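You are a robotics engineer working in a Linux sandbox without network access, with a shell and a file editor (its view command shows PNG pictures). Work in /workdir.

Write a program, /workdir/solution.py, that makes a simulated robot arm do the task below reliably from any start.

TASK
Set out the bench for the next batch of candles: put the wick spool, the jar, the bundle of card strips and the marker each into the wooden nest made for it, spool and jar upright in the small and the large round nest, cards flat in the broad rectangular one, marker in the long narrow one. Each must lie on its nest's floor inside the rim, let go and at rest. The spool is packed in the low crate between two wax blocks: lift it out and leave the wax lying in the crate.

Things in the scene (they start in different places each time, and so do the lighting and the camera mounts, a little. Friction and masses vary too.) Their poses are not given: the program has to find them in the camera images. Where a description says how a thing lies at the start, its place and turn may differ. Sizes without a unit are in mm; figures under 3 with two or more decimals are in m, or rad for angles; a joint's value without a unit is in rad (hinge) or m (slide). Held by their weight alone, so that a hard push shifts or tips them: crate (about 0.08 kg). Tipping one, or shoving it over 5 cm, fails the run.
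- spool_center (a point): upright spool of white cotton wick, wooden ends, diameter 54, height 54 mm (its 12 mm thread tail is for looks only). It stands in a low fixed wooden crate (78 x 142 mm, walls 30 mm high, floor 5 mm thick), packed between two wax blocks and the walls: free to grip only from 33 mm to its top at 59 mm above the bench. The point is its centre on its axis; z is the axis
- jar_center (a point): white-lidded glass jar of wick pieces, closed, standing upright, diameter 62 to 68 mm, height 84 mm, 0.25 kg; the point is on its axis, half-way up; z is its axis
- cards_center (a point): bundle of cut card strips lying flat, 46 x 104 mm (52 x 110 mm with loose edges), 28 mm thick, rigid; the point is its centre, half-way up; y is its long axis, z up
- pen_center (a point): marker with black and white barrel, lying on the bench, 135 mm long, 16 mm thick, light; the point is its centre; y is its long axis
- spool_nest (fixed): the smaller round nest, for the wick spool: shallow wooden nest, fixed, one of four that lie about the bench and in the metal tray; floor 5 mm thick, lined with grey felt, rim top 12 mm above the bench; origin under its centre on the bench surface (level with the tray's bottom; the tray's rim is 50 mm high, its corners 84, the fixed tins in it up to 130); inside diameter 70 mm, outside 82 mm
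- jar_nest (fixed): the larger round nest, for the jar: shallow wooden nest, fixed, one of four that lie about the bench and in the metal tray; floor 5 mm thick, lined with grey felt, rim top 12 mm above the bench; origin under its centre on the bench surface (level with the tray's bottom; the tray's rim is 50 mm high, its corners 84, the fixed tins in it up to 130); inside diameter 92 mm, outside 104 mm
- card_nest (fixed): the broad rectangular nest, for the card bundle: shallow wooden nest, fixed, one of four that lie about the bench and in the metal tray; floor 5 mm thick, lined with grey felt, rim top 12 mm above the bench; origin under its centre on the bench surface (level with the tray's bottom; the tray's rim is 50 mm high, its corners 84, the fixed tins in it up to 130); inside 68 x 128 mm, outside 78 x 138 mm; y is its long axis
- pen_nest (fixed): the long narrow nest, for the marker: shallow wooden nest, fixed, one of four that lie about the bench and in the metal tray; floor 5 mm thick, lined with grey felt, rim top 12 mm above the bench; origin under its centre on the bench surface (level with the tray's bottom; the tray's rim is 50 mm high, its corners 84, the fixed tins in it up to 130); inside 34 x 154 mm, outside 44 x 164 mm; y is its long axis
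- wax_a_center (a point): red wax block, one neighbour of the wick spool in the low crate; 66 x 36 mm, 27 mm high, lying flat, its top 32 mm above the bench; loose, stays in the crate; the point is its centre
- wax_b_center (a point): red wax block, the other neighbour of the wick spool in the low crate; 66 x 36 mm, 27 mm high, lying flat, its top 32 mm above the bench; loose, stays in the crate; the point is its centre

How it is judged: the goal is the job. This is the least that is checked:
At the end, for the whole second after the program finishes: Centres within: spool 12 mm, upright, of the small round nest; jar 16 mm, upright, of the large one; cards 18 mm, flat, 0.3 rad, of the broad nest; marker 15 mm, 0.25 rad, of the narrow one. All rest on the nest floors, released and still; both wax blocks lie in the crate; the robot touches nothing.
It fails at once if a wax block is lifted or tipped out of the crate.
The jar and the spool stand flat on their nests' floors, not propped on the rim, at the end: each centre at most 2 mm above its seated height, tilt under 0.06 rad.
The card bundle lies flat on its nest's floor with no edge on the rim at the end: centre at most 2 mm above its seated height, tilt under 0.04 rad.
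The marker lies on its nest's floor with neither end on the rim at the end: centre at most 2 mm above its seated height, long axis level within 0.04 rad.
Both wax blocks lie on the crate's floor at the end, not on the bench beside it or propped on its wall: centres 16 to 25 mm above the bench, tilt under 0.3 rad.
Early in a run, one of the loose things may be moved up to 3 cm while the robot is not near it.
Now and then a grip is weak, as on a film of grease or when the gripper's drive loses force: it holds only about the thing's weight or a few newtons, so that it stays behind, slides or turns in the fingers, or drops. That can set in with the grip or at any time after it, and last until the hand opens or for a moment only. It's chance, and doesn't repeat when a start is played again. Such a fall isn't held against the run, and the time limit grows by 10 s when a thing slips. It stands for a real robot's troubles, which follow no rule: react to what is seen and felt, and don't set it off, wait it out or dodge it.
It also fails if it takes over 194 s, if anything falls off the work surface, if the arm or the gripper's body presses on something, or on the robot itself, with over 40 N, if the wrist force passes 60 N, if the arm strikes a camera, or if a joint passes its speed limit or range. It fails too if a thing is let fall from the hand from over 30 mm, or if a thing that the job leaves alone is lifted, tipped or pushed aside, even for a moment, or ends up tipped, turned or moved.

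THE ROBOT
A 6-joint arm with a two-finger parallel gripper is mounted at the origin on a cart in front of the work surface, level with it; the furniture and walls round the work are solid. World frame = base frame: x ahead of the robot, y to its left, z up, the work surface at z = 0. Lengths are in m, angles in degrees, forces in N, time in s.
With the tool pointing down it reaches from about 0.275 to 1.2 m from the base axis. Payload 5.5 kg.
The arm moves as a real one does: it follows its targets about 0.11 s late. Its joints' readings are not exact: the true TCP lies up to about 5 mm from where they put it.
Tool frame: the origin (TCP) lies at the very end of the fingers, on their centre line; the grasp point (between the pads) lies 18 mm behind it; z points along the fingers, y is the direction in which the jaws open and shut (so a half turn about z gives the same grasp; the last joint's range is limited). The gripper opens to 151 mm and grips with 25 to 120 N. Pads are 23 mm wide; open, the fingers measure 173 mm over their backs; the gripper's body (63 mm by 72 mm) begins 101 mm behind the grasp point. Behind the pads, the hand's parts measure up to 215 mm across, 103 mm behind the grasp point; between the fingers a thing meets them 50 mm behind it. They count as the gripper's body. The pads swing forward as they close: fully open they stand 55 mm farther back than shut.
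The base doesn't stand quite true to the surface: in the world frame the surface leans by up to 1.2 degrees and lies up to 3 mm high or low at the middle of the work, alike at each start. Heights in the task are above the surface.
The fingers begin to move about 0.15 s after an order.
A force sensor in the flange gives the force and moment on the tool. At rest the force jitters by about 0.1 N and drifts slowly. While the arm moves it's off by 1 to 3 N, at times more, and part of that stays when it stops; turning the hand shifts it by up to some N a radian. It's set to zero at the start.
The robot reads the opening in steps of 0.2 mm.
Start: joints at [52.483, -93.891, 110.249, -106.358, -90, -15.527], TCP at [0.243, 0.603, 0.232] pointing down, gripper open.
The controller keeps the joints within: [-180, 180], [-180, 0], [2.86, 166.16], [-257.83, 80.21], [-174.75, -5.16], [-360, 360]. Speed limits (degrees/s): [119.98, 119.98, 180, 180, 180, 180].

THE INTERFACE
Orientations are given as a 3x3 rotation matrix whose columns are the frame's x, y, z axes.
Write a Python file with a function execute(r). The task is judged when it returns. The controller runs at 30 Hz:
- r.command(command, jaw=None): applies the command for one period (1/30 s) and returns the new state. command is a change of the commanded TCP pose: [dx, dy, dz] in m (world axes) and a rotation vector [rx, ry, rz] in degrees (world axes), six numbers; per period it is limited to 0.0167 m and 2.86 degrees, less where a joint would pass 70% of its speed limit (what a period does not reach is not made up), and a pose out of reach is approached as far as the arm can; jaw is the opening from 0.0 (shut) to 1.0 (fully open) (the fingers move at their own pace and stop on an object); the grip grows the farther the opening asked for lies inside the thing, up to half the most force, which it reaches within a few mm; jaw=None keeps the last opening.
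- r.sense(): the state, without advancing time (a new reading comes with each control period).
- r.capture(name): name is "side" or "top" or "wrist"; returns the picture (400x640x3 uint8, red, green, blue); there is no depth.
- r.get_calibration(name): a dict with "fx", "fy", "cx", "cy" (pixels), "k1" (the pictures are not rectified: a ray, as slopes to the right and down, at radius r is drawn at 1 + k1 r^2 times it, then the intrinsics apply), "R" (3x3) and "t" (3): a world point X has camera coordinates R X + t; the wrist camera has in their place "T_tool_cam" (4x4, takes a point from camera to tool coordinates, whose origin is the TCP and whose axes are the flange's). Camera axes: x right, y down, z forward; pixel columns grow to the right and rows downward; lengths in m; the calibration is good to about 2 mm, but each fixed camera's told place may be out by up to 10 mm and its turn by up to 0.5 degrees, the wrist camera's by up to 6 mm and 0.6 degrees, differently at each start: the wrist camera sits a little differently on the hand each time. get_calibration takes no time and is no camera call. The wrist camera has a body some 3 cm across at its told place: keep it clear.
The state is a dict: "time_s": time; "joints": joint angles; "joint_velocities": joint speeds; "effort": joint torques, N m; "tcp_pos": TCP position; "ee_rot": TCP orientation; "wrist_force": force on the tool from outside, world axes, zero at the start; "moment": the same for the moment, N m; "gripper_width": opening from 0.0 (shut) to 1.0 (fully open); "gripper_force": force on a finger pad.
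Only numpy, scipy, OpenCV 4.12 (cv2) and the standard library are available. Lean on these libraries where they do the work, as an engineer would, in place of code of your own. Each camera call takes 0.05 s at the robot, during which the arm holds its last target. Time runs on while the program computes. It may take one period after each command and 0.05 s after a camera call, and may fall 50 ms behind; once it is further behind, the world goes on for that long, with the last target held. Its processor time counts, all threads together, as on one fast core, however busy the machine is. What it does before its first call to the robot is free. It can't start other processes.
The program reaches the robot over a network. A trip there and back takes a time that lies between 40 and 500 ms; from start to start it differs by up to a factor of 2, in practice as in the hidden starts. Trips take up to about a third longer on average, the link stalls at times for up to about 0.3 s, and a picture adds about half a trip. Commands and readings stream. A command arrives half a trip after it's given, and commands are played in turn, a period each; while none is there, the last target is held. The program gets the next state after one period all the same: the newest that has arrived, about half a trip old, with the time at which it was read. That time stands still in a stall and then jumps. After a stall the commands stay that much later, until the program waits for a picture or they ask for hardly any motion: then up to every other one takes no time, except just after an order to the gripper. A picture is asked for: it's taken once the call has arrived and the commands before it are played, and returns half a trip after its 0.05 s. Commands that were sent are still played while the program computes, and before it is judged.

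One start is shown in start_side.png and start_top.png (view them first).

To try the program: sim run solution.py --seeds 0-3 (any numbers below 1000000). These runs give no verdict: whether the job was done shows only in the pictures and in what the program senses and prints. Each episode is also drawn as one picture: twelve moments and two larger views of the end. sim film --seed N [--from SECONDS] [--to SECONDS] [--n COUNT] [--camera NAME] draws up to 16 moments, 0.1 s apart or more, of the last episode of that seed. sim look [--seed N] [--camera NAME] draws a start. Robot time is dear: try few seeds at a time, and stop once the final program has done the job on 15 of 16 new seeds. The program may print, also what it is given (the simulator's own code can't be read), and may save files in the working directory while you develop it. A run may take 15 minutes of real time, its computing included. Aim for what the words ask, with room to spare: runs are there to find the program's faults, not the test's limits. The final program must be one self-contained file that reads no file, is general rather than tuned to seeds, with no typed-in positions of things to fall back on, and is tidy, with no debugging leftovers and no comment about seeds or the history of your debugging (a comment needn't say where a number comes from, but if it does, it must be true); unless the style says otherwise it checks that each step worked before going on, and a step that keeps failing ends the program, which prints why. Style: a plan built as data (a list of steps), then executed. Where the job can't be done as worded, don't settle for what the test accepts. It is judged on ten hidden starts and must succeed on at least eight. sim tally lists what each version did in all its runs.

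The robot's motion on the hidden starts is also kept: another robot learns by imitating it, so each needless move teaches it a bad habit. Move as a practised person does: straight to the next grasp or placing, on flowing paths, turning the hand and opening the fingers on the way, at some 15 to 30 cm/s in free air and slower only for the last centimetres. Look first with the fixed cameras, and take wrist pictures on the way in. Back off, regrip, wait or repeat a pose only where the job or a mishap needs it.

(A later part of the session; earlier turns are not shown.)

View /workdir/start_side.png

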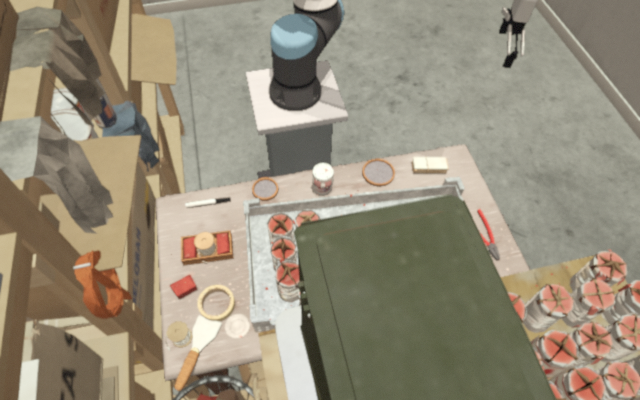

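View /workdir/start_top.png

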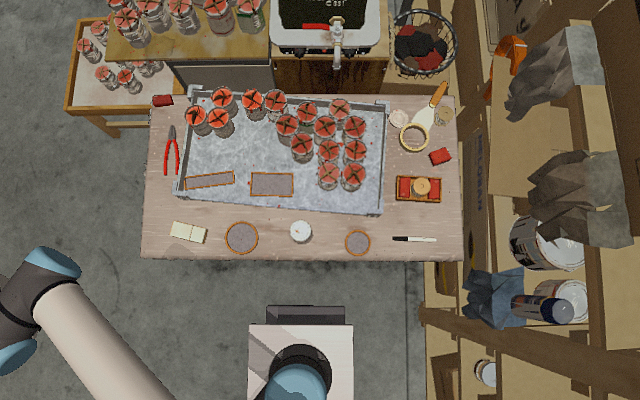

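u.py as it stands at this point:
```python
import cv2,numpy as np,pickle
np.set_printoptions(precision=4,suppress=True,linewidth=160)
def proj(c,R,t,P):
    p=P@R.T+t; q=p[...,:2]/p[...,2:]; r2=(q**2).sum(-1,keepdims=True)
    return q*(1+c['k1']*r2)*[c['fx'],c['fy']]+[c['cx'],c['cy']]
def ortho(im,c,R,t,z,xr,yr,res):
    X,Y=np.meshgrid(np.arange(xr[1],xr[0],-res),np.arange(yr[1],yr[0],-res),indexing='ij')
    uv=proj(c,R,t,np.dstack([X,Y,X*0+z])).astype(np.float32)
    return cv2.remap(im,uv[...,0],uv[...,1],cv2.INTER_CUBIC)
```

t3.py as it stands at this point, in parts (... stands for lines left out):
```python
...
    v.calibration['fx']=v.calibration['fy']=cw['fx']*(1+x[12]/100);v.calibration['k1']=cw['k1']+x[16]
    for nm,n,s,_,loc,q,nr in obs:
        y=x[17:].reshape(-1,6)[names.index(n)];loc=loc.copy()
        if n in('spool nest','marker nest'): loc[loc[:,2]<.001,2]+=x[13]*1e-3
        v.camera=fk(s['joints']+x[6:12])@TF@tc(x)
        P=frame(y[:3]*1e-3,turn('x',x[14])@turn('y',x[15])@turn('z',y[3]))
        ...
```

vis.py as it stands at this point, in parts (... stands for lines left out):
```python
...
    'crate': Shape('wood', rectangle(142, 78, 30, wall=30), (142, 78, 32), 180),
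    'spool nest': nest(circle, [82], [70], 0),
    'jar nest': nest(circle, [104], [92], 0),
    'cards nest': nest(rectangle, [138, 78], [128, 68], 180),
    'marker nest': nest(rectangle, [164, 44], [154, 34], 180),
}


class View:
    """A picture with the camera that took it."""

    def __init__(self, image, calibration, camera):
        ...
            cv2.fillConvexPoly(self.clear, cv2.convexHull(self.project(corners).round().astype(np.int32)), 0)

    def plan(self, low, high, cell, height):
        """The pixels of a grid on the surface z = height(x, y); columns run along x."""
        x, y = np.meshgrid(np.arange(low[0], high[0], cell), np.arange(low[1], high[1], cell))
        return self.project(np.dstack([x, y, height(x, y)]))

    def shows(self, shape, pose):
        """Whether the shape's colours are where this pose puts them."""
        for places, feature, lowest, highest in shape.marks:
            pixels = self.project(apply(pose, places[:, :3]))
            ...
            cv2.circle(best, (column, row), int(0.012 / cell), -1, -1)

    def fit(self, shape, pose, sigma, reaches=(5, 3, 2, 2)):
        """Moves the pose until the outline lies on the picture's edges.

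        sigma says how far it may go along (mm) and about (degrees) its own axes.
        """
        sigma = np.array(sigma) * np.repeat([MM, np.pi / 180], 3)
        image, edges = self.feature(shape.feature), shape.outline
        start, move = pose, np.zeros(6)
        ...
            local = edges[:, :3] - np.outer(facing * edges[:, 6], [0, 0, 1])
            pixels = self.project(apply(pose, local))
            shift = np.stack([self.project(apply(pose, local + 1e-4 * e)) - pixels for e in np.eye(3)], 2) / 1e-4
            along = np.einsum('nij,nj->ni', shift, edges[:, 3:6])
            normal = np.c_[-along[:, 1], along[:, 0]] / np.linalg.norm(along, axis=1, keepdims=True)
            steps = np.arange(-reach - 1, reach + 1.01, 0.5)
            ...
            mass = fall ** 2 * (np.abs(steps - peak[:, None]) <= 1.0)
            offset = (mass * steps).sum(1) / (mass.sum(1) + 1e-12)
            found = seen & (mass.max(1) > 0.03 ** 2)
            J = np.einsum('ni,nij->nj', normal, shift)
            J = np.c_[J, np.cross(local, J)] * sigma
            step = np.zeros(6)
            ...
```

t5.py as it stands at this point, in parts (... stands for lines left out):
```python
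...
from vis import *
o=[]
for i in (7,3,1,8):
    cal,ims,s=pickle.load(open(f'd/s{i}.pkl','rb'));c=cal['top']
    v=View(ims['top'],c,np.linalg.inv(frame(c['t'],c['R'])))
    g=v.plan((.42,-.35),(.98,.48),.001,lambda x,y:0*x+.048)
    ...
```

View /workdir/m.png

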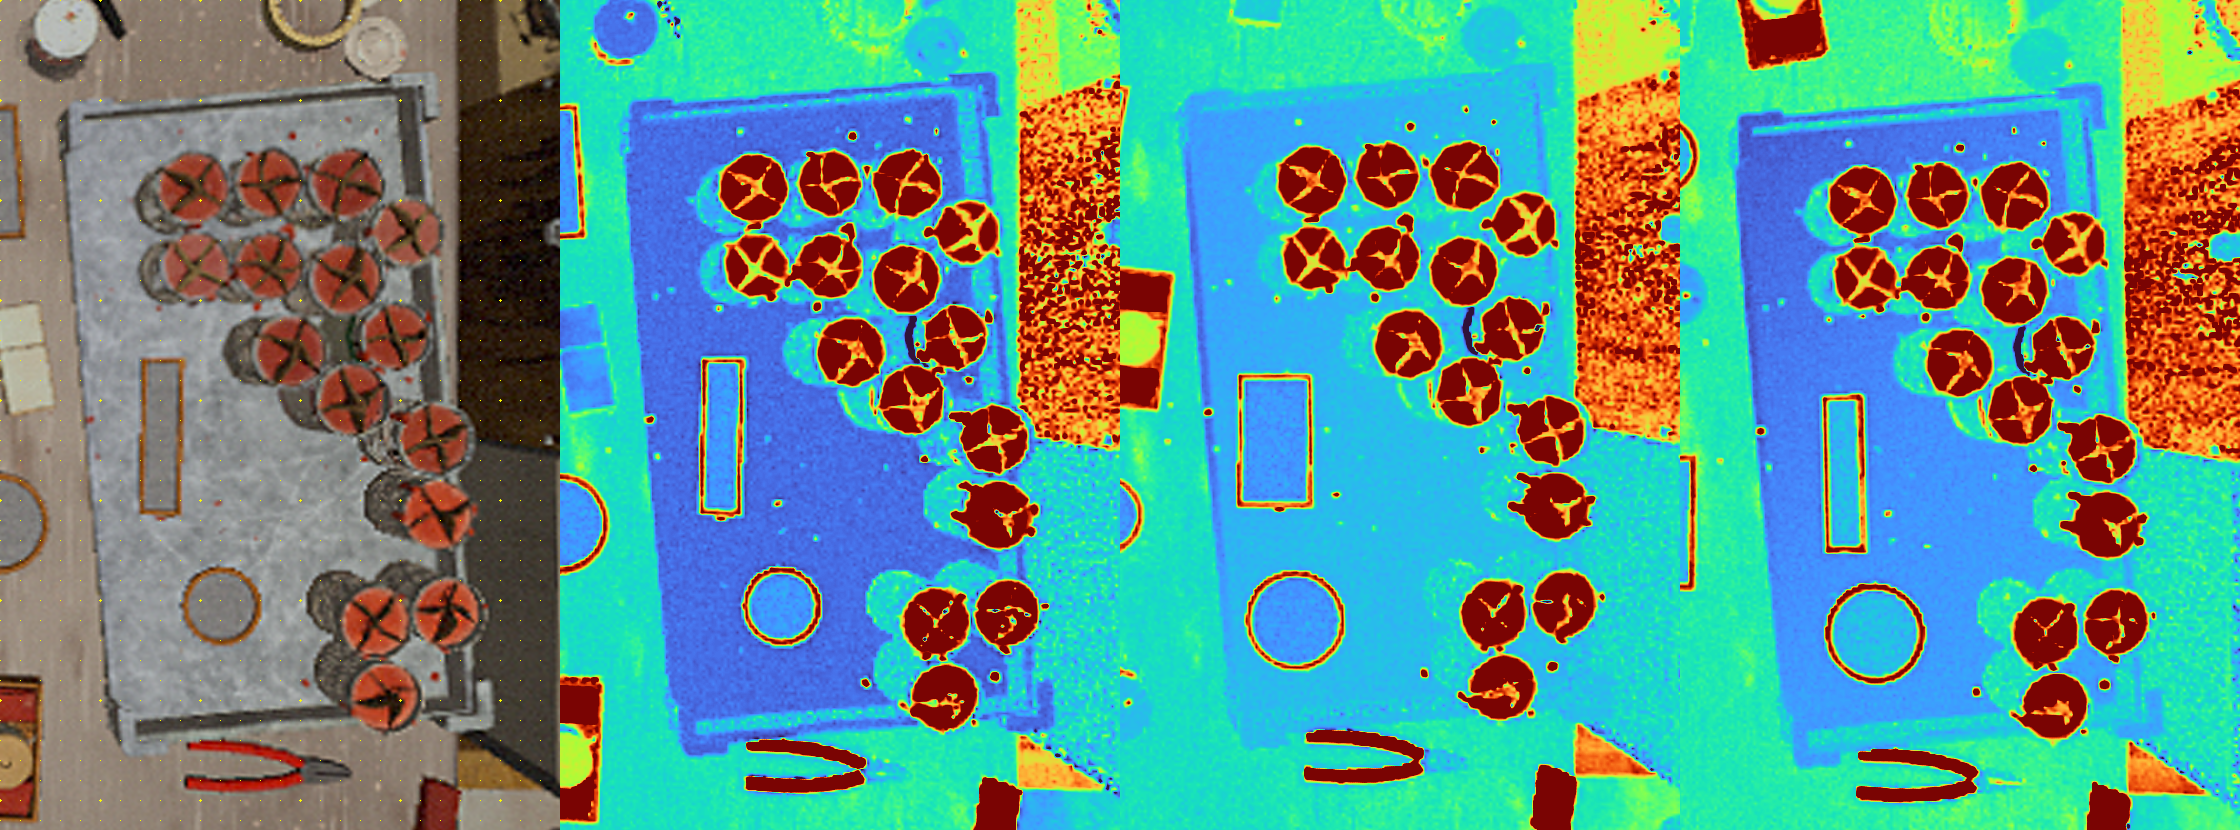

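```bash
cd /workdir; cat > solution.py <<'E'
"""Sets out the candle bench: spool, jar, cards and marker, each into its nest.

The top camera gives the layout. The plan, a list of steps, is made from it and
then executed. The wrist camera, calibrated against the open fingers, measures
each thing and each nest on the way in. Heights come from the pictures too:
the arm is too stiff and the link too slow to feel for the bench.

Lengths are in m, except in the tables of sizes, which are in mm. Angles are in degrees.
"""
import itertools
from collections import Counter, deque
from dataclasses import dataclass

import cv2
import numpy as np
from scipy import fft
from scipy.spatial.transform import Rotation

MM = 1e-3
RATE = 30
FULL_OPENING = 0.151
WORK_AREA = ((0.34, -0.52), (0.77, 0.52))  # where things are searched for
FLOOR, RIM = 0.005, 0.012                  # of a nest; the crate's floor is as thick
TRAY_FLOOR, TRAY_CORNER, TIN = 0.0035, 0.084, 0.130
TRAVEL_SPEED, NEAR_SPEED, FINAL_SPEED, TURN_SPEED = 0.28, 0.18, 0.05, 55.0
MAX_TRIES = 4


class Mishap(Exception):
    """A step did not work; the thing must be found and taken again."""


class Failure(Exception):
    """The job cannot be finished."""


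# ---------------------------------------------------------------- geometry

def frame(position, rotation=np.eye(3)):
    T = np.eye(4)
    T[:3, :3], T[:3, 3] = rotation, position
    return T


def turn(axis, degrees):
    return Rotation.from_euler(axis, degrees, degrees=True).as_matrix()


def apply(T, points):
    return points @ T[:3, :3].T + T[:3, 3]


def heading(T):
    """Direction of a frame's x axis seen from above."""
    return np.degrees(np.arctan2(T[1, 0], T[0, 0]))


def tilt(T):
    return np.degrees(np.arccos(min(1.0, abs(T[2, 2]))))


def wrap(angle, period=360.0):
    return (angle + period / 2) % period - period / 2


def level(position, direction):
    return frame(position, turn('z', direction))


def pointing_down(position, direction):
    return frame(position, turn('z', direction) @ turn('x', 180))


def at_height(T, z):
    return frame([T[0, 3], T[1, 3], z], T[:3, :3])


def distance(a, b):
    """Between two frames, seen from above."""
    return np.linalg.norm(a[:2, 3] - b[:2, 3])


# ---------------------------------------------------------------- shapes
# An outline has a row for each edge point: its place (3), the edge's direction
# (3) and the height of the wall below it that has the same colour (1). In a
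# picture the shape's feature is stronger to the left of the direction.

def line(a, b, wall=0.0, step=4.0):
    a, b = np.array(a, float), np.array(b, float)
    length = np.linalg.norm(b - a)
    n = max(3, round(length / step))
    points = a + np.outer((np.arange(n) + 0.5) / n, b - a)
    return np.c_[points * MM, np.tile((b - a) / length, (n, 1)), np.full(n, wall * MM)]


def circle(diameter, z, wall=0.0):
    a = np.linspace(0, 2 * np.pi, 64, endpoint=False)
    c, s, r = np.cos(a), np.sin(a), diameter / 2 * MM
    return np.c_[r * c, r * s, 0 * a + z * MM, -s, c, 0 * a, 0 * a + wall * MM]


def rectangle(length, width, z, wall=0.0):
    x, y = length / 2, width / 2
    corners = [(x, -y, z), (x, y, z), (-x, y, z), (-x, -y, z)]
    return np.vstack([line(corners[i - 1], corners[i], wall) for i in range(4)])


def hollow(outline):
    return outline * [1, 1, 1, -1, -1, -1, 1]


@dataclass(frozen=True)
class Shape:
    """A rigid thing. Its frame lies under its centre, with x along it."""
    feature: str
    outline: np.ndarray
    size: tuple = ()    # length, width, height
    period: float = 0   # turn after which it looks the same; 0 if it is round
    marks: tuple = ()   # (places, feature, lowest, highest): colours that tell it from look-alikes

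    def top(self):
        length, width, height = self.size
        return (rectangle(length, width, height) if self.period else circle(length, height))[:, :3]

    def solid(self):
        top = self.top()
        return np.vstack([top, top * [1, 1, 0]])

    def covers(self, pose, points, margin=0.0):
        """Which points lie within its footprint, widened by the margin."""
        local = np.abs((np.atleast_2d(points)[:, :2] - pose[:2, 3]) @ pose[:2, :2])
        half = np.array(self.size[:2]) / 2 * MM + margin
        return (local < half).all(1) if self.period else np.hypot(*local.T) < half[0]


def nest(shape, outside, inside, period):
    outline = np.vstack([shape(*outside, 12, wall=12), hollow(shape(*inside, 12, wall=7))])
    return Shape('wood', outline, (outside[0], outside[-1], 12), period,
                 ((shape(*np.add(inside, 5), 12), 'wood', 0.3, 1),))


MARKER_OUTLINE = np.vstack([  # white barrel, then black cap
    line((22, 7.5, 8), (-67, 7, 8)), line((-67, -7, 8), (22, -7.5, 8)),
    line((-67.5, 5, 11), (-67.5, -5, 11), step=2), line((23, -5, 14), (23, 5, 14), step=2),
    line((24, 8, 8), (66, 7, 8)), line((66, -7, 8), (24, -8, 8)),
    line((67.5, 5, 11), (67.5, -5, 11), step=2)])

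SHAPES = {
    'spool': Shape('tan', circle(54, 54), (54, 54, 54), 0, ((circle(36, 54), 'tan', 0.4, 1),)),
    'jar': Shape('white', circle(62, 84), (68, 68, 84), 0,
                 ((circle(44, 84), 'wood', -1, 0.4), (circle(71, 84), 'wood', -1, 0.45))),
    'cards': Shape('bright', rectangle(104, 46, 28), (110, 52, 28), 180,
                   ((rectangle(80, 26, 28), 'wood', -1, 0.45),)),
    'marker': Shape('bright', MARKER_OUTLINE, (135, 16, 16), 360,
                    ((line((30, 0, 14), (60, 0, 14)), 'dark', 0.5, 1),
                     (line((-60, 0, 14), (15, 0, 14)), 'dark', 0, 0.5))),
    'spool nest': nest(circle, [82], [70], 0),
    'jar nest': nest(circle, [104], [92], 0),
    'cards nest': nest(rectangle, [138, 78], [128, 68], 180),
    'marker nest': nest(rectangle, [164, 44], [154, 34], 180),
    'crate': Shape('wood', rectangle(142, 78, 30, wall=30), (142, 78, 32), 180,
                   ((np.vstack([line((x, -20, 30), (x, 20, 30)) for x in (-52, 52)]), 'red', 0.7, 1),)),
    'tray': Shape('grey', rectangle(638, 352, 50), (638, 352, 50), 180),
}


@dataclass(frozen=True)
class Grip:
    tips: float    # height of the fingertips above the thing's underside
    width: tuple   # least and most opening when it is held
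    spare: float   # extra opening to come down around it


GRIPS = {
    'spool': Grip(0.033, (0.046, 0.058), 0.022),
    'jar': Grip(0.046, (0.056, 0.072), 0.022),
    'cards': Grip(0.010, (0.042, 0.056), 0.018),
    'marker': Grip(0.004, (0.010, 0.020), 0.018),
}

# Edges of the fully open hand in the tool frame, triangulated from wrist pictures.
HAND_OUTLINE = np.vstack([line(e[:3], e[3:], step=2.5) for e in [
    (-8.3, -75.5, -57.9, 11.0, -75.4, -57.9), (10.1, 75.5, -56.2, -10.7, 75.5, -56.1),
    (11.4, -81.0, -56.5, 11.4, -85.3, -56.5), (11.5, 84.7, -56.4, 11.5, 79.8, -56.4),
    (10.3, -86.6, -57.6, 9.8, -87.1, -88.9), (11.2, 85.3, -91.3, 12.0, 84.1, -60.3),
    (10.7, -29.5, -111.1, 13.8, -57.7, -106.1), (11.5, 53.2, -104.5, 13.1, 9.7, -121.1),
    (8.5, -8.4, -124.4, 13.1, -8.4, -124.1), (13.5, 8.2, -123.8, 5.5, 9.0, -120.9),
    (15.6, -34.1, -153.2, 15.5, -34.6, -158.9), (16.8, 33.8, -161.4, 16.1, 33.8, -153.6),
    (16.4, -27.2, -155.4, 16.2, -32.7, -153.3), (16.2, 32.3, -153.4, 16.2, 27.1, -155.1),
    (12.4, 6.7, -130.1, 12.5, -8.3, -130.0), (20.7, -50.3, -130.2, 20.0, -22.9, -138.1),
    (-6.7, -95.9, -125.9, -6.2, -89.1, -115.1)]])


def retreat(opening):
    """How far the fingertips stand behind the TCP: they swing on 80 mm links."""
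    return 1.04 * (0.08 - np.sqrt(0.08 ** 2 - (opening / 2) ** 2))


def hand_solids(opening):
    """The hand as convex solids in the tool frame."""
    s, d = opening / 2 / MM, retreat(opening) / MM

    def slab(half_x, corners, side):
        return np.array([(x, side * y, z) for x in (-half_x, half_x) for y, z in corners]) * MM

    solids = [slab(17, [(-35, -128), (35, -128), (-35, -165), (35, -165)], 1)]
    for side in (-1, 1):
        solids += [slab(12, [(s, -d), (s + 11, -d), (s, -d - 38), (s + 11, -d - 55)], side),
                   slab(14, [(s + 5, -d - 42), (s + 21, -d - 42), (s + 21, -d - 60), (6, -122), (20, -135)], side),
                   slab(21, [(s + 15, -d - 63), (s + 34, -d - 63), (s + 34, -d - 80), (14, -148), (35, -155)], side)]
    return solids


def clearance(tool, opening, obstacles):
    """Sideways gap between the hand, pointing down, and the tops of obstacles."""
    above_tips = (obstacles[:, 2] - tool[2, 3] - retreat(opening)) / MM
    reached = above_tips > -1.5
    x, y = np.abs((obstacles[reached, :2] - tool[:2, 3]) @ tool[:2, :2]).T
    half_x = np.interp(above_tips[reached], [36, 40, 55, 60, 110, 119], [12, 14, 14, 21, 21, 36]) * MM
    half_y = np.interp(above_tips[reached], [34, 42, 52, 63], [11, 21, 22, 34]) * MM + opening / 2
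    return np.maximum(x - half_x, y - half_y).min(initial=1.0)


# ---------------------------------------------------------------- vision

def ramp(x, low, high):
    return np.clip((x - low) / (high - low), 0, 1)


# Features of log brightness and of the log colour ratios red/green and
# green/blue. Shadows hardly change the ratios.
FEATURES = {
    'bright': lambda lum, rg, gb: lum,
    'dark': lambda lum, rg, gb: 1 - ramp(np.exp(lum), 25, 110),
    'white': lambda lum, rg, gb: lum - 3 * np.clip(rg, -0.1, 0.3),
    'grey': lambda lum, rg, gb: -3 * np.clip(rg, -0.1, 0.2),
    'wood': lambda lum, rg, gb: np.clip(rg + gb, -0.2, 1.0),
    'tan': lambda lum, rg, gb: ramp(gb, 0.15, 0.42) * ramp(rg, 0.48, 0.28),
    'red': lambda lum, rg, gb: ramp(rg, 0.3, 0.6),
}


@dataclass
class Fit:
    pose: np.ndarray
    match: float        # share of the visible outline that lies on an edge
    seen: float         # share of the outline that is visible
    spread: np.ndarray  # standard deviations of the position

    @property
    def good(self):
        return self.match > 0.65 and self.seen > 0.25


class View:
    """A picture with the camera that took it."""

    def __init__(self, image, calibration, camera):
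        self.calibration, self.camera = calibration, camera
        red, green, blue = cv2.split(np.log(image.astype(np.float32) + 8))
        self.channels = ((red + green + blue) / 3, red - green, green - blue)
        self.clear = np.ones(image.shape[:2], np.float32)
        self.features = {}

    def feature(self, name):
        if name not in self.features:
            self.features[name] = cv2.GaussianBlur(FEATURES[name](*self.channels), (0, 0), 0.7)
        return self.features[name]

    def project(self, points):
        c = self.calibration
        p = (points - self.camera[:3, 3]) @ self.camera[:3, :3]
        slope = p[..., :2] / np.maximum(p[..., 2:], 0.01)
        r2 = np.minimum((slope ** 2).sum(-1, keepdims=True), 2.0)
        return slope * (1 + c['k1'] * r2) * [c['fx'], c['fy']] + [c['cx'], c['cy']]

    @staticmethod
    def sample(image, pixels):
        grid = pixels.astype(np.float32).reshape(len(pixels), -1, 2)
        return cv2.remap(image, grid, None, cv2.INTER_LINEAR).reshape(pixels.shape[:-1])

    def visible(self, points):
        return self.sample(self.clear, self.project(points)) > 0.99

    def hide(self, solid):
        """Leaves out what lies behind a convex solid."""
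        cv2.fillConvexPoly(self.clear, cv2.convexHull(self.project(solid).round().astype(np.int32)), 0)

    def grid(self, low, high, cell, height):
        """The pixels of a grid on the surface z = height(x, y); columns run along x."""
        x, y = np.meshgrid(np.arange(low[0], high[0], cell), np.arange(low[1], high[1], cell))
        return self.project(np.dstack([x, y, height(x, y)]))

    def shows(self, shape, pose):
        """Whether the shape's colours are where this pose puts them."""
        for places, feature, lowest, highest in shape.marks:
            points = apply(pose, places[:, :3])
            values = self.sample(self.feature(feature), self.project(points))[self.visible(points)]
            if np.sum((values >= lowest) & (values <= highest)) < 0.6 * len(values):
                return False
        return True

    def search(self, shape, low, high, headings, height, cell):
        """Likely poses of the shape on a surface, best first, by the direction of its edges."""
        edges = shape.outline
        half = int(np.linalg.norm(edges[:, :2], axis=1).max() / cell) + 2
        top = np.median(edges[:, 2])
        grid = self.grid(np.subtract(low, half * cell), np.add(high, half * cell), cell,
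                         lambda x, y: height(x, y) + top)
        down, right = np.gradient(cv2.GaussianBlur(self.sample(self.feature(shape.feature), grid), (0, 0), 0.7))
        slope = (right + 1j * down) * self.sample(self.clear, grid) / (np.hypot(right, down) + 0.02)
        padded = [fft.next_fast_len(n) for n in slope.shape]
        spectrum = fft.fft2(slope.astype(np.complex64), padded)
        scores = []
        for spin in np.exp(1j * np.radians(headings)):
            places = (edges[:, 0] + 1j * edges[:, 1]) * spin / cell + half * (1 + 1j)
            template = np.zeros((2 * half + 1, 2 * half + 1), np.complex64)
            np.add.at(template, (places.imag.round().astype(int), places.real.round().astype(int)),
                      1j * (edges[:, 3] + 1j * edges[:, 4]) * spin / len(edges))
            score = fft.ifft2(spectrum * fft.fft2(template, padded).conj()).real
            scores.append(score[:slope.shape[0] - 2 * half, :slope.shape[1] - 2 * half])
        scores = np.array(scores)
        best = scores.max(0)
        for _ in range(8):
            _, score, _, (column, row) = cv2.minMaxLoc(best)
            x, y = low[0] + column * cell, low[1] + row * cell
            pose = level([x, y, height(x, y)], headings[scores[:, row, column].argmax()])
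            if score > 0.15 and self.shows(shape, pose):
                yield pose
            cv2.circle(best, (column, row), int(0.012 / cell), -1, -1)

    def fit(self, shape, pose, sigma, reaches=(4, 3, 2, 2), foot=0.0):
        """Moves the pose until the outline lies on the picture's edges.

        sigma: how far it may go along (mm) and about its own axes. reaches: how far
        edges are looked for in each round (pixels). foot: height up to which walls are hidden.
        """
        sigma = np.array(sigma) * np.repeat([MM, np.pi / 180], 3)
        image, edges = self.feature(shape.feature), shape.outline
        wall = np.minimum(edges[:, 6], np.maximum(edges[:, 2] - foot, 0))
        start, move = pose, np.zeros(6)
        for reach in reaches:
            eye = apply(np.linalg.inv(pose), self.camera[:3, 3])
            facing = (np.cross(edges[:, 3:6], [0, 0, 1]) * (eye - edges[:, :3])).sum(1) > 0
            local = edges[:, :3] - np.outer(facing * wall, [0, 0, 1])
            pixels = self.project(apply(pose, local))
            shift = np.stack([self.project(apply(pose, local + 1e-4 * e)) - pixels for e in np.eye(3)], 2) / 1e-4
            along = np.einsum('nij,nj->ni', shift, edges[:, 3:6])
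            normal = np.c_[-along[:, 1], along[:, 0]] / np.linalg.norm(along, axis=1, keepdims=True)

            steps = np.arange(-reach - 1, reach + 1.01, 0.5)
            probes = pixels[:, None] + steps[:, None] * normal[:, None]
            seen = self.sample(self.clear, probes).min(1) > 0.99
            profile = self.sample(image, probes)
            fall, steps = np.maximum(profile[:, :-2] - profile[:, 2:], 0), steps[1:-1]
            peak = steps[np.argmax(fall * (1 - 0.6 * (steps / (reach + 0.5)) ** 2), axis=1)]
            mass = fall ** 2 * (np.abs(steps - peak[:, None]) <= 1.0)
            offset = (mass * steps).sum(1) / (mass.sum(1) + 1e-12)
            found = seen & (mass.max(1) > 0.03 ** 2)

            J = np.einsum('ni,nij->nj', normal, shift)
            J = np.c_[J, np.cross(local, J)] * sigma
            step = np.zeros(6)
            for _ in range(5):
                weight = found / (1 + ((offset - J @ step) / (0.4 * reach)) ** 2) ** 2
                information = J.T * weight @ J + np.eye(6)
                step = np.linalg.solve(information, J.T * weight @ offset - move)
            move += step
            pose = start @ frame((move * sigma)[:3], Rotation.from_rotvec((move * sigma)[3:]).as_matrix())
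        agree = found & (np.abs(offset - J @ step) < 1.0)
        spread = np.sqrt(np.diag(np.linalg.inv(information))) * sigma
        return Fit(pose, agree.sum() / max(seen.sum(), 1), seen.mean(), spread[:3])


# ---------------------------------------------------------------- the scene

class Scene:
    """What is known about the bench and where things are on it."""

    def __init__(self, view):
        # The bench plane z = a + b (x - 0.5) + c y in information form. It starts from
        # the cell's measured lean, and the wrist pictures refine it.
        self.plane = np.array([-0.002, 0.0, 0.007])
        self.information = np.diag(1 / np.array([0.003, 0.008, 0.002]) ** 2)
        self.poses = {name: self.survey(view, name) for name in SHAPES}
        self.tins = self.find_tins(view)
        self.measured = set()  # names whose poses come from the wrist camera

    def bench(self, x, y):
        return self.plane[0] + self.plane[1] * (x - 0.5) + self.plane[2] * y

    def survey(self, view, name):
        shape = SHAPES[name]
        step, cell = (3, 0.008) if name == 'tray' else (6, 0.003)
        headings = np.arange(0, shape.period or 1, step)
        for pose in view.search(shape, *WORK_AREA, headings, self.bench, cell):
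            fit = view.fit(shape, pose, [5, 5, 0.01, 0.01, 0.01, 5], (2, 1.5, 1.5))
            if fit.match > 0.45:
                return fit.pose
        raise Failure(f'the top camera does not see the {name}')

    def find_tins(self, view):
        """Points on the tops of the tins, which show as wide red discs in the tray."""
        cell, tray = 0.003, self.poses['tray']
        low = tray[:2, 3] - 0.35
        red = view.sample(view.feature('red'), view.grid(low, low + 0.7, cell, lambda x, y: 0 * x + TIN - 0.01))

        def disc(diameter):
            return cv2.getStructuringElement(cv2.MORPH_ELLIPSE, (int(diameter / cell) | 1,) * 2)

        red = cv2.morphologyEx((red > 0.5).astype(np.uint8), cv2.MORPH_CLOSE, disc(0.015))
        red = cv2.dilate(cv2.erode(red, disc(0.045)), disc(0.060))
        points = np.argwhere(red[::2, ::2])[:, ::-1] * 2 * cell + low
        points = points[SHAPES['tray'].covers(tray, points)]
        return np.c_[points, np.full(len(points), TIN)]

    def tray_floor(self, point):
        return TRAY_FLOOR if SHAPES['tray'].covers(self.poses['tray'], point)[0] else 0.0

    def support(self, name, point):
        """Height above the bench of what the named thing would rest on at this point."""
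        if name not in GRIPS:
            return 0.0
        for holder in (*(thing + ' nest' for thing in GRIPS), 'crate'):
            if SHAPES[holder].covers(self.poses[holder], point)[0]:
                return FLOOR
        return self.tray_floor(point)

    def resting(self, name, pose):
        """The pose, level and down on its support."""
        x, y = pose[:2, 3]
        return level([x, y, self.bench(x, y) + self.support(name, (x, y))], heading(pose))

    def obstacles(self, *without, poses=None):
        """Points on the upper edges of all that stands on the bench."""
        poses = poses or self.poses
        tray = SHAPES['tray'].top()
        tray[(np.abs(tray[:, :2]) > np.abs(tray[:, :2]).max(0) - 0.055).all(1), 2] = TRAY_CORNER
        tray = np.vstack([tray, tray * [0.96, 0.93, 1]])
        return np.vstack([self.tins, apply(poses['tray'], tray)] + [
            apply(pose, SHAPES[name].top()) for name, pose in poses.items() if name not in (*without, 'tray')])

    def locate(self, view, name, radius, swing):
        """Finds a resting thing in a wrist picture near its known pose; None if it is not seen."""
        shape, known = SHAPES[name], self.resting(name, self.poses[name])
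        headings = heading(known) + (np.arange(-swing, swing + 1, 4) if shape.period else np.zeros(1))
        for pose in itertools.islice(view.search(shape, known[:2, 3] - radius, known[:2, 3] + radius, headings,
                                                 lambda x, y: 0 * x + known[2, 3], 0.002), 3):
            fit = view.fit(shape, self.resting(name, pose), [5, 5, 0.01, 0.01, 0.01, 3 if shape.period else 0.01],
                           foot=self.tray_floor(pose[:2, 3]))
            if fit.good:
                return fit
        return None

    def measure_fixtures(self, view, wanted=None):
        """Refines the nests, the crate and the bench plane from those in plain view."""
        for name in (*(thing + ' nest' for thing in GRIPS), 'crate'):
            pose = self.poses[name]
            plain = distance(pose, view.camera) < 0.25 and view.visible(apply(pose, SHAPES[name].top())).mean() > 0.75
            if not (plain or name == wanted):
                continue
            fit = self.locate(view, name, 0.010 if name in self.measured else 0.026, 4)
            if fit is None:
                continue
            if fit.seen > 0.7 and fit.match > 0.8:
                self.add_height(view.fit(SHAPES[name], fit.pose, [5, 5, 20, 0.01, 0.01, 1], (3, 2, 2),
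                                         foot=self.tray_floor(fit.pose[:2, 3])))
            if name not in self.measured:
                self.shift_unmeasured(name, fit.pose[:2, 3] - pose[:2, 3])
            self.poses[name] = fit.pose

    def add_height(self, fit):
        x, y, z = fit.pose[:3, 3]
        row, weight = np.array([1, x - 0.5, y]), 1 / (fit.spread[2] ** 2 + 0.0012 ** 2)
        self.information += weight * np.outer(row, row)
        self.plane += np.linalg.solve(self.information, row * weight * np.clip(z - self.bench(x, y), -0.006, 0.006))

    def shift_unmeasured(self, name, error):
        """Takes the top camera's error, seen on one fixture, out of all that only it has seen."""
        self.measured.add(name)
        shift = error / len(self.measured - set(GRIPS))
        self.tins[:, :2] += shift
        for other in self.poses.keys() - self.measured:
            self.poses[other] = frame([*shift, 0]) @ self.poses[other]

    def seated(self, name):
        """Whether the thing lies on its nest's floor, inside the rim."""
        pose, home = self.poses[name], name + ' nest'
        inside = SHAPES[home].covers(self.poses[home], apply(pose, SHAPES[name].top()), -0.004).all()
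        return inside and tilt(pose) < 2 and pose[2, 3] < self.resting(name, pose)[2, 3] + 0.002


# ---------------------------------------------------------------- the arm

class Arm:
    """Smooth motion, the gripper and the wrist camera."""
    BLEND = np.hanning(14)[1:-1] / np.hanning(14).sum()  # rounds the corners of paths and speed changes

    def __init__(self, robot):
        self.robot = robot
        self.state = robot.sense()
        self.pose = frame(self.state['tcp_pos'], self.state['ee_rot'])  # as commanded
        self.jaw = FULL_OPENING
        self.lens = robot.get_calibration('wrist')
        self.mount = np.array(self.lens['T_tool_cam'])

    @property
    def opening(self):
        return self.state['gripper_width'] * FULL_OPENING

    def step(self, pose):
        spin = Rotation.from_matrix(pose[:3, :3] @ self.pose[:3, :3].T).as_rotvec(degrees=True)
        self.state = self.robot.command([*(pose[:3, 3] - self.pose[:3, 3]), *spin],
                                        float(np.clip(self.jaw / FULL_OPENING, 0, 1)))
        self.pose = pose

    def hold(self, seconds):
        for _ in range(round(seconds * RATE)):
            self.step(self.pose)

    def follow(self, legs, watch=None):
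        """Flows through legs of (pose, speed, opening or None).

        watch() runs each period; if it raises a Mishap the arm first brakes smoothly.
        """
        base = self.pose[:3, :3]
        last = np.r_[self.pose[:3, 3], 0, 0, 0]
        recent, targets = deque([last] * len(self.BLEND), len(self.BLEND)), []
        times, knots, jaws = [0.0], [last], []
        for pose, speed, jaw in legs:
            knot = np.r_[pose[:3, 3], Rotation.from_matrix(pose[:3, :3] @ base.T).as_rotvec(degrees=True)]
            move = knot - knots[-1]
            times.append(times[-1] + max(np.linalg.norm(move[:3]) / speed, np.linalg.norm(move[3:]) / TURN_SPEED, 1e-6))
            knots.append(knot)
            jaws.append(jaw)
        ticks = np.minimum(np.arange(1, np.ceil(times[-1] * RATE) + 1) / RATE, times[-1])
        targets = np.array([np.interp(ticks, times, column) for column in np.transpose(knots)]).T

        def advance(target):
            recent.append(target)
            smooth = self.BLEND @ np.array(recent)
            self.step(frame(smooth[:3], Rotation.from_rotvec(smooth[3:], degrees=True).as_matrix() @ base))

        mishap = None
        for i, target in enumerate([*targets, *[targets[-1]] * (len(self.BLEND) - 1)]):
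            leg = min(np.searchsorted(times, (i - len(self.BLEND) / 2) / RATE) - 1, len(jaws) - 1)
            if leg >= 0 and jaws[leg] is not None:
                self.jaw = jaws[leg]
            advance(target)
            try:
                if watch:
                    watch()
            except Mishap:
                for _ in self.BLEND:
                    advance(target)
                raise

    def calibrate(self):
        """Finds how the wrist camera sits from where it sees the open fingers."""
        view = View(self.robot.capture('wrist'), self.lens, self.mount)
        pivot = frame(self.mount[:3, 3])
        hand = Shape('dark', HAND_OUTLINE - np.r_[pivot[:3, 3], 0, 0, 0, 0])
        fit = view.fit(hand, pivot, [4, 4, 4, 0.4, 0.4, 0.4], (20, 14, 10, 6, 4, 3, 2, 2))
        if not fit.good:
            raise Failure('the wrist camera does not see the fingers as expected')
        self.mount = pivot @ np.linalg.inv(fit.pose) @ self.mount

    def look(self):
        """A wrist picture, taken at rest, with the hand left out."""
        self.hold(0.1)
        image = self.robot.capture('wrist')
        self.state = self.robot.sense()
        view = View(image, self.lens, self.pose @ self.mount)
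        for solid in hand_solids(self.opening):
            view.hide(apply(self.pose, solid))
        return view


# ---------------------------------------------------------------- the job

def grasp_pose(name, pose, direction):
    """The tool pose that holds the thing at this pose."""
    shape, grip = SHAPES[name], GRIPS[name]
    centre = apply(pose, np.array([0, 0, shape.size[2] / 2 * MM]))
    return pointing_down(centre + [0, 0, grip.tips - shape.size[2] / 2 * MM - retreat(shape.size[1] * MM)], direction)


def best_grasp(name, pose, obstacles, preferred):
    """The grasp with room for the fingers that turns the hand least: (tool pose, opening, gap)."""
    shape, grip = SHAPES[name], GRIPS[name]
    if shape.period:
        directions = [90 + wrap(heading(pose) - 90, 180)]
    else:
        directions = [preferred, *range(0, 181, 10)]
    options = []
    for direction, spare in itertools.product(directions, (grip.spare, 0.010)):
        tool, opening = grasp_pose(name, pose, direction), shape.size[1] * MM + spare
        gap = min(clearance(tool, width, obstacles) for width in (opening, opening - spare))
        cost = -min(gap, 0.012) / MM + abs(direction - preferred) / 20 + (grip.spare - spare) / MM / 3
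        options.append((cost, tool, opening, gap))
    return min(options, key=lambda option: option[0])[1:]


def make_plan(scene, start):
    """The steps, in the order that has room for the hand and the shortest way."""
    cramped = {}

    def penalty(name, done):
        if (name, done) not in cramped:
            poses = {**scene.poses, **{other: scene.poses[other + ' nest'] for other in done}}
            gaps = [best_grasp(name, frame([0, 0, lift]) @ poses[place],
                               scene.obstacles(name, name + ' nest', 'crate', poses=poses), 90)[2]
                    for place, lift in ((name, 0), (name + ' nest', FLOOR))]
            cramped[name, done] = sum(100 * max(0, 0.015 - gap) for gap in gaps)
        return cramped[name, done]

    def cost(order):
        stops = [start] + [scene.poses[name + ' nest'] for name in order]
        way = sum(distance(stop, scene.poses[name]) for stop, name in zip(stops, order))
        unsure_height = 1.0 if order[0] == 'marker' else 0.0  # the flattest thing needs a measured bench
        return way + unsure_height + sum(penalty(name, frozenset(order[:i])) for i, name in enumerate(order))

    order = min(itertools.permutations(GRIPS), key=cost)
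    return [(action, name) for name in order for action in ('approach', 'grasp', 'carry', 'set_down')] + [
        ('withdraw', order[-1])]


class Job:
    """Executes a plan; each action checks its own result and raises a Mishap if it failed."""

    def __init__(self, robot):
        top = robot.get_calibration('top')
        self.scene = Scene(View(robot.capture('top'), top, np.linalg.inv(frame(top['t'], top['R']))))
        self.arm = Arm(robot)
        self.arm.calibrate()
        self.held = None        # pose of the held thing in the tool frame
        self.held_width = None

    def run(self, plan):
        steps, tries = deque(plan), Counter()
        while steps:
            action, name = steps.popleft()
            try:
                getattr(self, action)(name)
            except Mishap as mishap:
                tries[name] += 1
                print(f'{action} {name}: {mishap}')
                if tries[name] >= MAX_TRIES:
                    raise Failure(f'the {name} went wrong {MAX_TRIES} times, last: {mishap}') from None
                rest = [step for step in steps if step[1] != name or step[0] == 'withdraw']
                steps = deque([(redo, name) for redo in ('approach', 'grasp', 'carry', 'set_down')] + rest)

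    # -- motion

    def travel(self, target, name, opening=None, watch=None):
        """Goes up, over all that is in the way, to the target or as far above it as is safe."""
        start = self.arm.pose
        hang = 0.0
        obstacles = self.scene.obstacles()
        if self.held is not None:
            hang = start[2, 3] - apply(start @ self.held, SHAPES[name].solid())[:, 2].min()
            obstacles = self.scene.obstacles(name)
        share = np.linspace(0, 1, 25)
        places = start[:2, 3] + np.outer(share, target[:2, 3] - start[:2, 3])
        near = np.linalg.norm(places[:, None] - obstacles[:, :2], axis=2) < 0.095
        heights = np.maximum((near * obstacles[:, 2]).max(1), 0.035) + 0.030 + hang
        heights[0], heights[-1] = max(heights[0], start[2, 3]), max(heights[-1], target[2, 3])
        arch = [0]
        while arch[-1] < len(share) - 1:
            i = arch[-1]
            climb = (heights[i + 1:] - heights[i]) / (share[i + 1:] - share[i])
            arch.append(len(share) - 1 - np.argmax(climb[::-1] > climb.max() - 1e-9))
        spin = Rotation.from_matrix(target[:3, :3] @ start[:3, :3].T).as_rotvec()
        legs = [(frame([*places[i], heights[i]], Rotation.from_rotvec(spin * share[i]).as_matrix() @ start[:3, :3]),
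                 TRAVEL_SPEED, opening) for i in arch]
        legs[0] = (legs[0][0], TRAVEL_SPEED, None)
        if heights[0] > start[2, 3] + 0.03:
            legs.insert(0, (at_height(start, start[2, 3] + 0.012), 2 * FINAL_SPEED, None))
        self.arm.follow(legs, watch)

    def descend(self, target, lined_up, opening=None, watch=None):
        """Comes down to the target: straight above it from lined_up on, slow at the end."""
        z = target[2, 3]
        lined_up = max(0.015, min(lined_up, self.arm.pose[2, 3] - z - 0.01))
        self.arm.follow([(at_height(target, z + lined_up), NEAR_SPEED, opening),
                         (at_height(target, z + 0.012), NEAR_SPEED, None), (target, FINAL_SPEED, None)], watch)

    def check_grip(self):
        if self.arm.opening < self.held_width - 0.003:
            raise Mishap('it slipped out of the fingers')

    def choose_grasp(self, name):
        scene = self.scene
        preferred = np.clip(heading(self.arm.pose), 60, 120)
        if scene.support(name, scene.poses[name][:2, 3]) and name == 'spool':
            preferred = 90 + wrap(heading(scene.poses['crate']) - 90, 180)
        return best_grasp(name, scene.poses[name], scene.obstacles(name), preferred)

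    def place_pose(self, name):
        """The tool pose that holds the thing level, just above its nest's floor."""
        scene, tool = self.scene, self.arm.pose
        goal = scene.resting(name, scene.poses[name + ' nest'])
        preferred = np.clip(heading(tool), 60, 120)
        direction = heading(best_grasp(name, goal, scene.obstacles(name, name + ' nest'), preferred)[0])
        direction += 180 * (self.held[0, 0] < 0)
        target = level(goal[:3, 3] + [0, 0, 0.0015], direction) @ np.linalg.inv(self.held)
        above_rim = goal[2, 3] - FLOOR + RIM + 0.003 - retreat(self.held_width)
        return at_height(target, max(target[2, 3], above_rim))

    # -- actions

    def approach(self, name):
        """Goes above the thing and measures it."""
        scene, arm = self.scene, self.arm
        self.held = None
        scene.poses[name] = scene.resting(name, scene.poses[name])
        tool, opening, _ = self.choose_grasp(name)
        self.travel(at_height(tool, max(0.10, SHAPES[name].size[2] * MM + 0.075)), name, opening)
        view = arm.look()
        scene.measure_fixtures(view)
        fit = scene.locate(view, name, 0.055, 32)
        if fit is None:
            raise Mishap('it is not where it was')
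        scene.poses[name] = fit.pose
        scene.measured.add(name)

    def grasp(self, name):
        scene, arm, grip = self.scene, self.arm, GRIPS[name]
        tool, opening, gap = self.choose_grasp(name)
        if gap < -0.002:
            raise Failure(f'there is no room for the fingers beside the {name}')
        self.descend(tool, SHAPES[name].size[2] * MM - grip.tips + 0.03, opening)
        arm.jaw = grip.width[0] - 0.005
        for _ in range(2 * RATE):
            before = arm.opening
            arm.step(arm.pose)
            if arm.state['gripper_force'] > 10 and abs(arm.opening - before) < 0.0003 or arm.opening < grip.width[0]:
                break
        if not grip.width[0] <= arm.opening <= grip.width[1]:
            width, arm.jaw = arm.opening, opening
            arm.hold(0.4)
            raise Mishap(f'the fingers closed to {width / MM:.0f} mm')
        self.held_width = arm.opening
        held = np.linalg.inv(arm.pose) @ scene.poses[name]
        flipped = SHAPES[name].period == 360 and held[0, 0] < 0
        self.held = frame(held[:3, 3] * [1, 0, 1], turn('x', 180) @ turn('z', 180 * flipped))

    def carry(self, name):
        """Takes the thing above its nest and measures both."""
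        scene, arm, shape = self.scene, self.arm, SHAPES[name]
        target = self.place_pose(name)
        self.travel(at_height(target, target[2, 3] + 0.095), name, watch=self.check_grip)
        view = arm.look()
        self.check_grip()
        fit = view.fit(shape, arm.pose @ self.held, [4, 1, 4, 0.3, 3, 1 if shape.period else 0.01])
        view.hide(apply(fit.pose, shape.solid()))
        scene.measure_fixtures(view, name + ' nest')
        if name + ' nest' not in scene.measured:
            raise Failure(f'the wrist camera does not see the {name} nest')

    def set_down(self, name):
        scene, arm = self.scene, self.arm
        self.descend(self.place_pose(name), 0.05, watch=self.check_grip)
        scene.poses[name] = arm.pose @ self.held
        self.held = None
        arm.jaw = self.held_width + 0.014
        arm.hold(0.4)
        fit = scene.locate(arm.look(), name, 0.016, 12)
        if fit is not None:
            scene.poses[name] = fit.pose
        if fit is None or not scene.seated(name):
            raise Mishap('it does not lie in its nest')

    def withdraw(self, name):
        top = self.scene.poses[name][2, 3] + SHAPES[name].size[2] * MM
        self.arm.follow([(at_height(self.arm.pose, top + 0.07), NEAR_SPEED, None)])


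def execute(r):
    try:
        job = Job(r)
        job.run(make_plan(job.scene, job.arm.pose))
        print('All four things lie in their nests.')
    except Failure as failure:
        print(f'Stopped: {failure}.')
E
cat > devtail.py <<'E'

# ======== development harness (not part of the solution)
import pickle, time as _time
_exec=execute
class _Rec:
    def __init__(s,r): s.r=r; s.log=[]; s.pics=[]; s.fits=[]; s.ev=[]; s.cur=''
    def command(s,c,jaw=None):
        st=s.r.command(c,jaw); s.log.append((s.cur,np.array(c),jaw,st)); return st
    def sense(s): return s.r.sense()
    def get_calibration(s,n): return s.r.get_calibration(n)
    def capture(s,n):
        im=s.r.capture(n); s.pics.append(dict(cam=n,im=im,cur=s.cur,st=s.r.sense(),fits=[])); return im
def execute(r):
    np.set_printoptions(precision=1,suppress=True)
    R=_Rec(r); names={id(v):k for k,v in SHAPES.items()}; jobs=[]
    f0=View.fit
    def fit(self,shape,pose,sigma,*a,**k):
        f=f0(self,shape,pose,sigma,*a,**k); p=R.pics[-1]
        p['camera']=self.camera;p['clear']=self.clear;p['fits'].append((names.get(id(shape),'other'),list(sigma),pose,f.pose,f.match,f.seen,f.spread)); return f
    View.fit=fit
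    def wrapm(n):
        m=getattr(Job,n)
        def w(self,name):
            if not jobs: jobs.append(self)
            R.cur=n+' '+name; R.ev.append((R.cur,r.sense()['time_s'],{k:v.copy() for k,v in self.scene.poses.items()},self.scene.plane.copy(),self.held,self.arm.pose))
            if 'HOOK' in globals(): HOOK(self,n,name,R)
            return m(self,name)
        setattr(Job,n,w)
    for n in ('approach','grasp','carry','set_down','withdraw','find','stand_up'):
        if hasattr(Job,n): wrapm(n)
    def save():
        key=int(R.pics[0]['im'].sum())
        j=jobs[0] if jobs else None
        pickle.dump(dict(log=R.log,pics=R.pics,ev=R.ev,cal={n:r.get_calibration(n) for n in ('top','wrist')},mount=j and j.arm.mount,poses=j and j.scene.poses,plane=j and j.scene.plane,tins=j and j.scene.tins),open('d/run_%d.pkl'%key,'wb')); return key
    try:
        _exec(R)
        if 'AFTER' in globals(): save(); R.cur='after'; AFTER(jobs[0],R)
    finally:
        print('KEY',save())
E
cat > dev.sh <<'E'
#!/bin/bash
# dev.sh seeds [extra hook file]
cat solution.py devtail.py $2 > dev.py
sim run dev.py --seeds $1 | tee last.txt | grep -v -e printed: -e KEY
awk '/^seed [0-9]+:/{s=$2;sub(":","",s)} /KEY/{print "mv d/run_"$2".pkl d/r"s".pkl"}' last.txt | sh
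E
chmod +x dev.sh
cat > t6.py <<'E'
from u import *
from solution import *
import time
o=[]
for i in range(12):
    cal,ims,s=pickle.load(open(f'd/s{i}.pkl','rb'));c=cal['top'];t=time.process_time()
    v=View(ims['top'],c,np.linalg.inv(frame(c['t'],c['R'])));sc=Scene(v);t1=time.process_time()
    pl=make_plan(sc,frame(s['tcp_pos']));t2=time.process_time()
    print(i,round(t1-t,2),round(t2-t1,2),[n for a,n in pl if a=='grasp'],sc.poses['tray'][:2,3],round(heading(sc.poses['tray']),1),{n:round(best_grasp(n,sc.resting(n,sc.poses[n]),sc.obstacles(n),90)[2]*1e3) for n in GRIPS})
    im=cv2.resize(ims['top'][:,:,::-1],None,fx=2,fy=2)
    for q in v.project(sc.obstacles()): cv2.circle(im,tuple((q*2+.5).round().astype(int).tolist()),0,(0,255,0),-1)
    o.append(im[140:580,280:980])
cv2.imwrite('m.png',np.vstack([np.hstack(o[i:i+3]) for i in (0,3)]))
E
OMP_NUM_THREADS=1 python3 t6.py
```

View /workdir/m.png

```text
0 1.21 0.5 ['jar', 'cards', 'spool', 'marker'] [0.6844 0.0589] 84.6 {'spool': 89, 'jar': 23, 'cards': 53, 'marker': 44}
1 0.58 0.53 ['jar', 'marker', 'spool', 'cards'] [0.6741 0.0721] 85.8 {'spool': 108, 'jar': 30, 'cards': 17, 'marker': 79}
2 0.5 0.48 ['cards', 'marker', 'spool', 'jar'] [0.6869 0.0612] 84.8 {'spool': 23, 'jar': 29, 'cards': 19, 'marker': 1}
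3 0.55 0.48 ['jar', 'marker', 'cards', 'spool'] [0.6788 0.0519] 85.2 {'spool': 13, 'jar': 54, 'cards': 78, 'marker': 61}
4 0.5 0.46 ['spool', 'cards', 'marker', 'jar'] [0.667  0.0624] 84.5 {'spool': 53, 'jar': 74, 'cards': 36, 'marker': -3}
5 0.52 0.51 ['cards', 'spool', 'jar', 'marker'] [0.6885 0.0719] 84.6 {'spool': 45, 'jar': 51, 'cards': 27, 'marker': 58}
6 0.55 0.45 ['spool', 'marker', 'cards', 'jar'] [0.6783 0.0573] 85.2 {'spool': 53, 'jar': 155, 'cards': 40, 'marker': 18}
7 0.5 0.65 ['spool', 'jar', 'cards', 'marker'] [0.6805 0.0609] 85.2 {'spool': 49, 'jar': 53, 'cards': 3, 'marker': -4}
8 0.54 0.57 ['spool', 'marker', 'cards', 'jar'] [0.6797 0.0683] 84.8 {'spool': 45, 'jar': 30, 'cards': 29, 'marker': 29}
9 0.52 0.51 ['jar', 'spool', 'cards', 'marker'] [0.6892 0.0628] 84.7 {'spool': 127, 'jar': 63, 'cards': 12, 'marker': 9}
10 0.54 0.47 ['cards', 'marker', 'spool', 'jar'] [0.6791 0.0632] 85.7 {'spool': 28, 'jar': 100, 'cards': 33, 'marker': 58}
11 0.52 0.73 ['jar', 'marker', 'cards', 'spool'] [0.6658 0.0597] 85.1 {'spool': 12, 'jar': 48, 'cards': 68, 'marker': 72}
```

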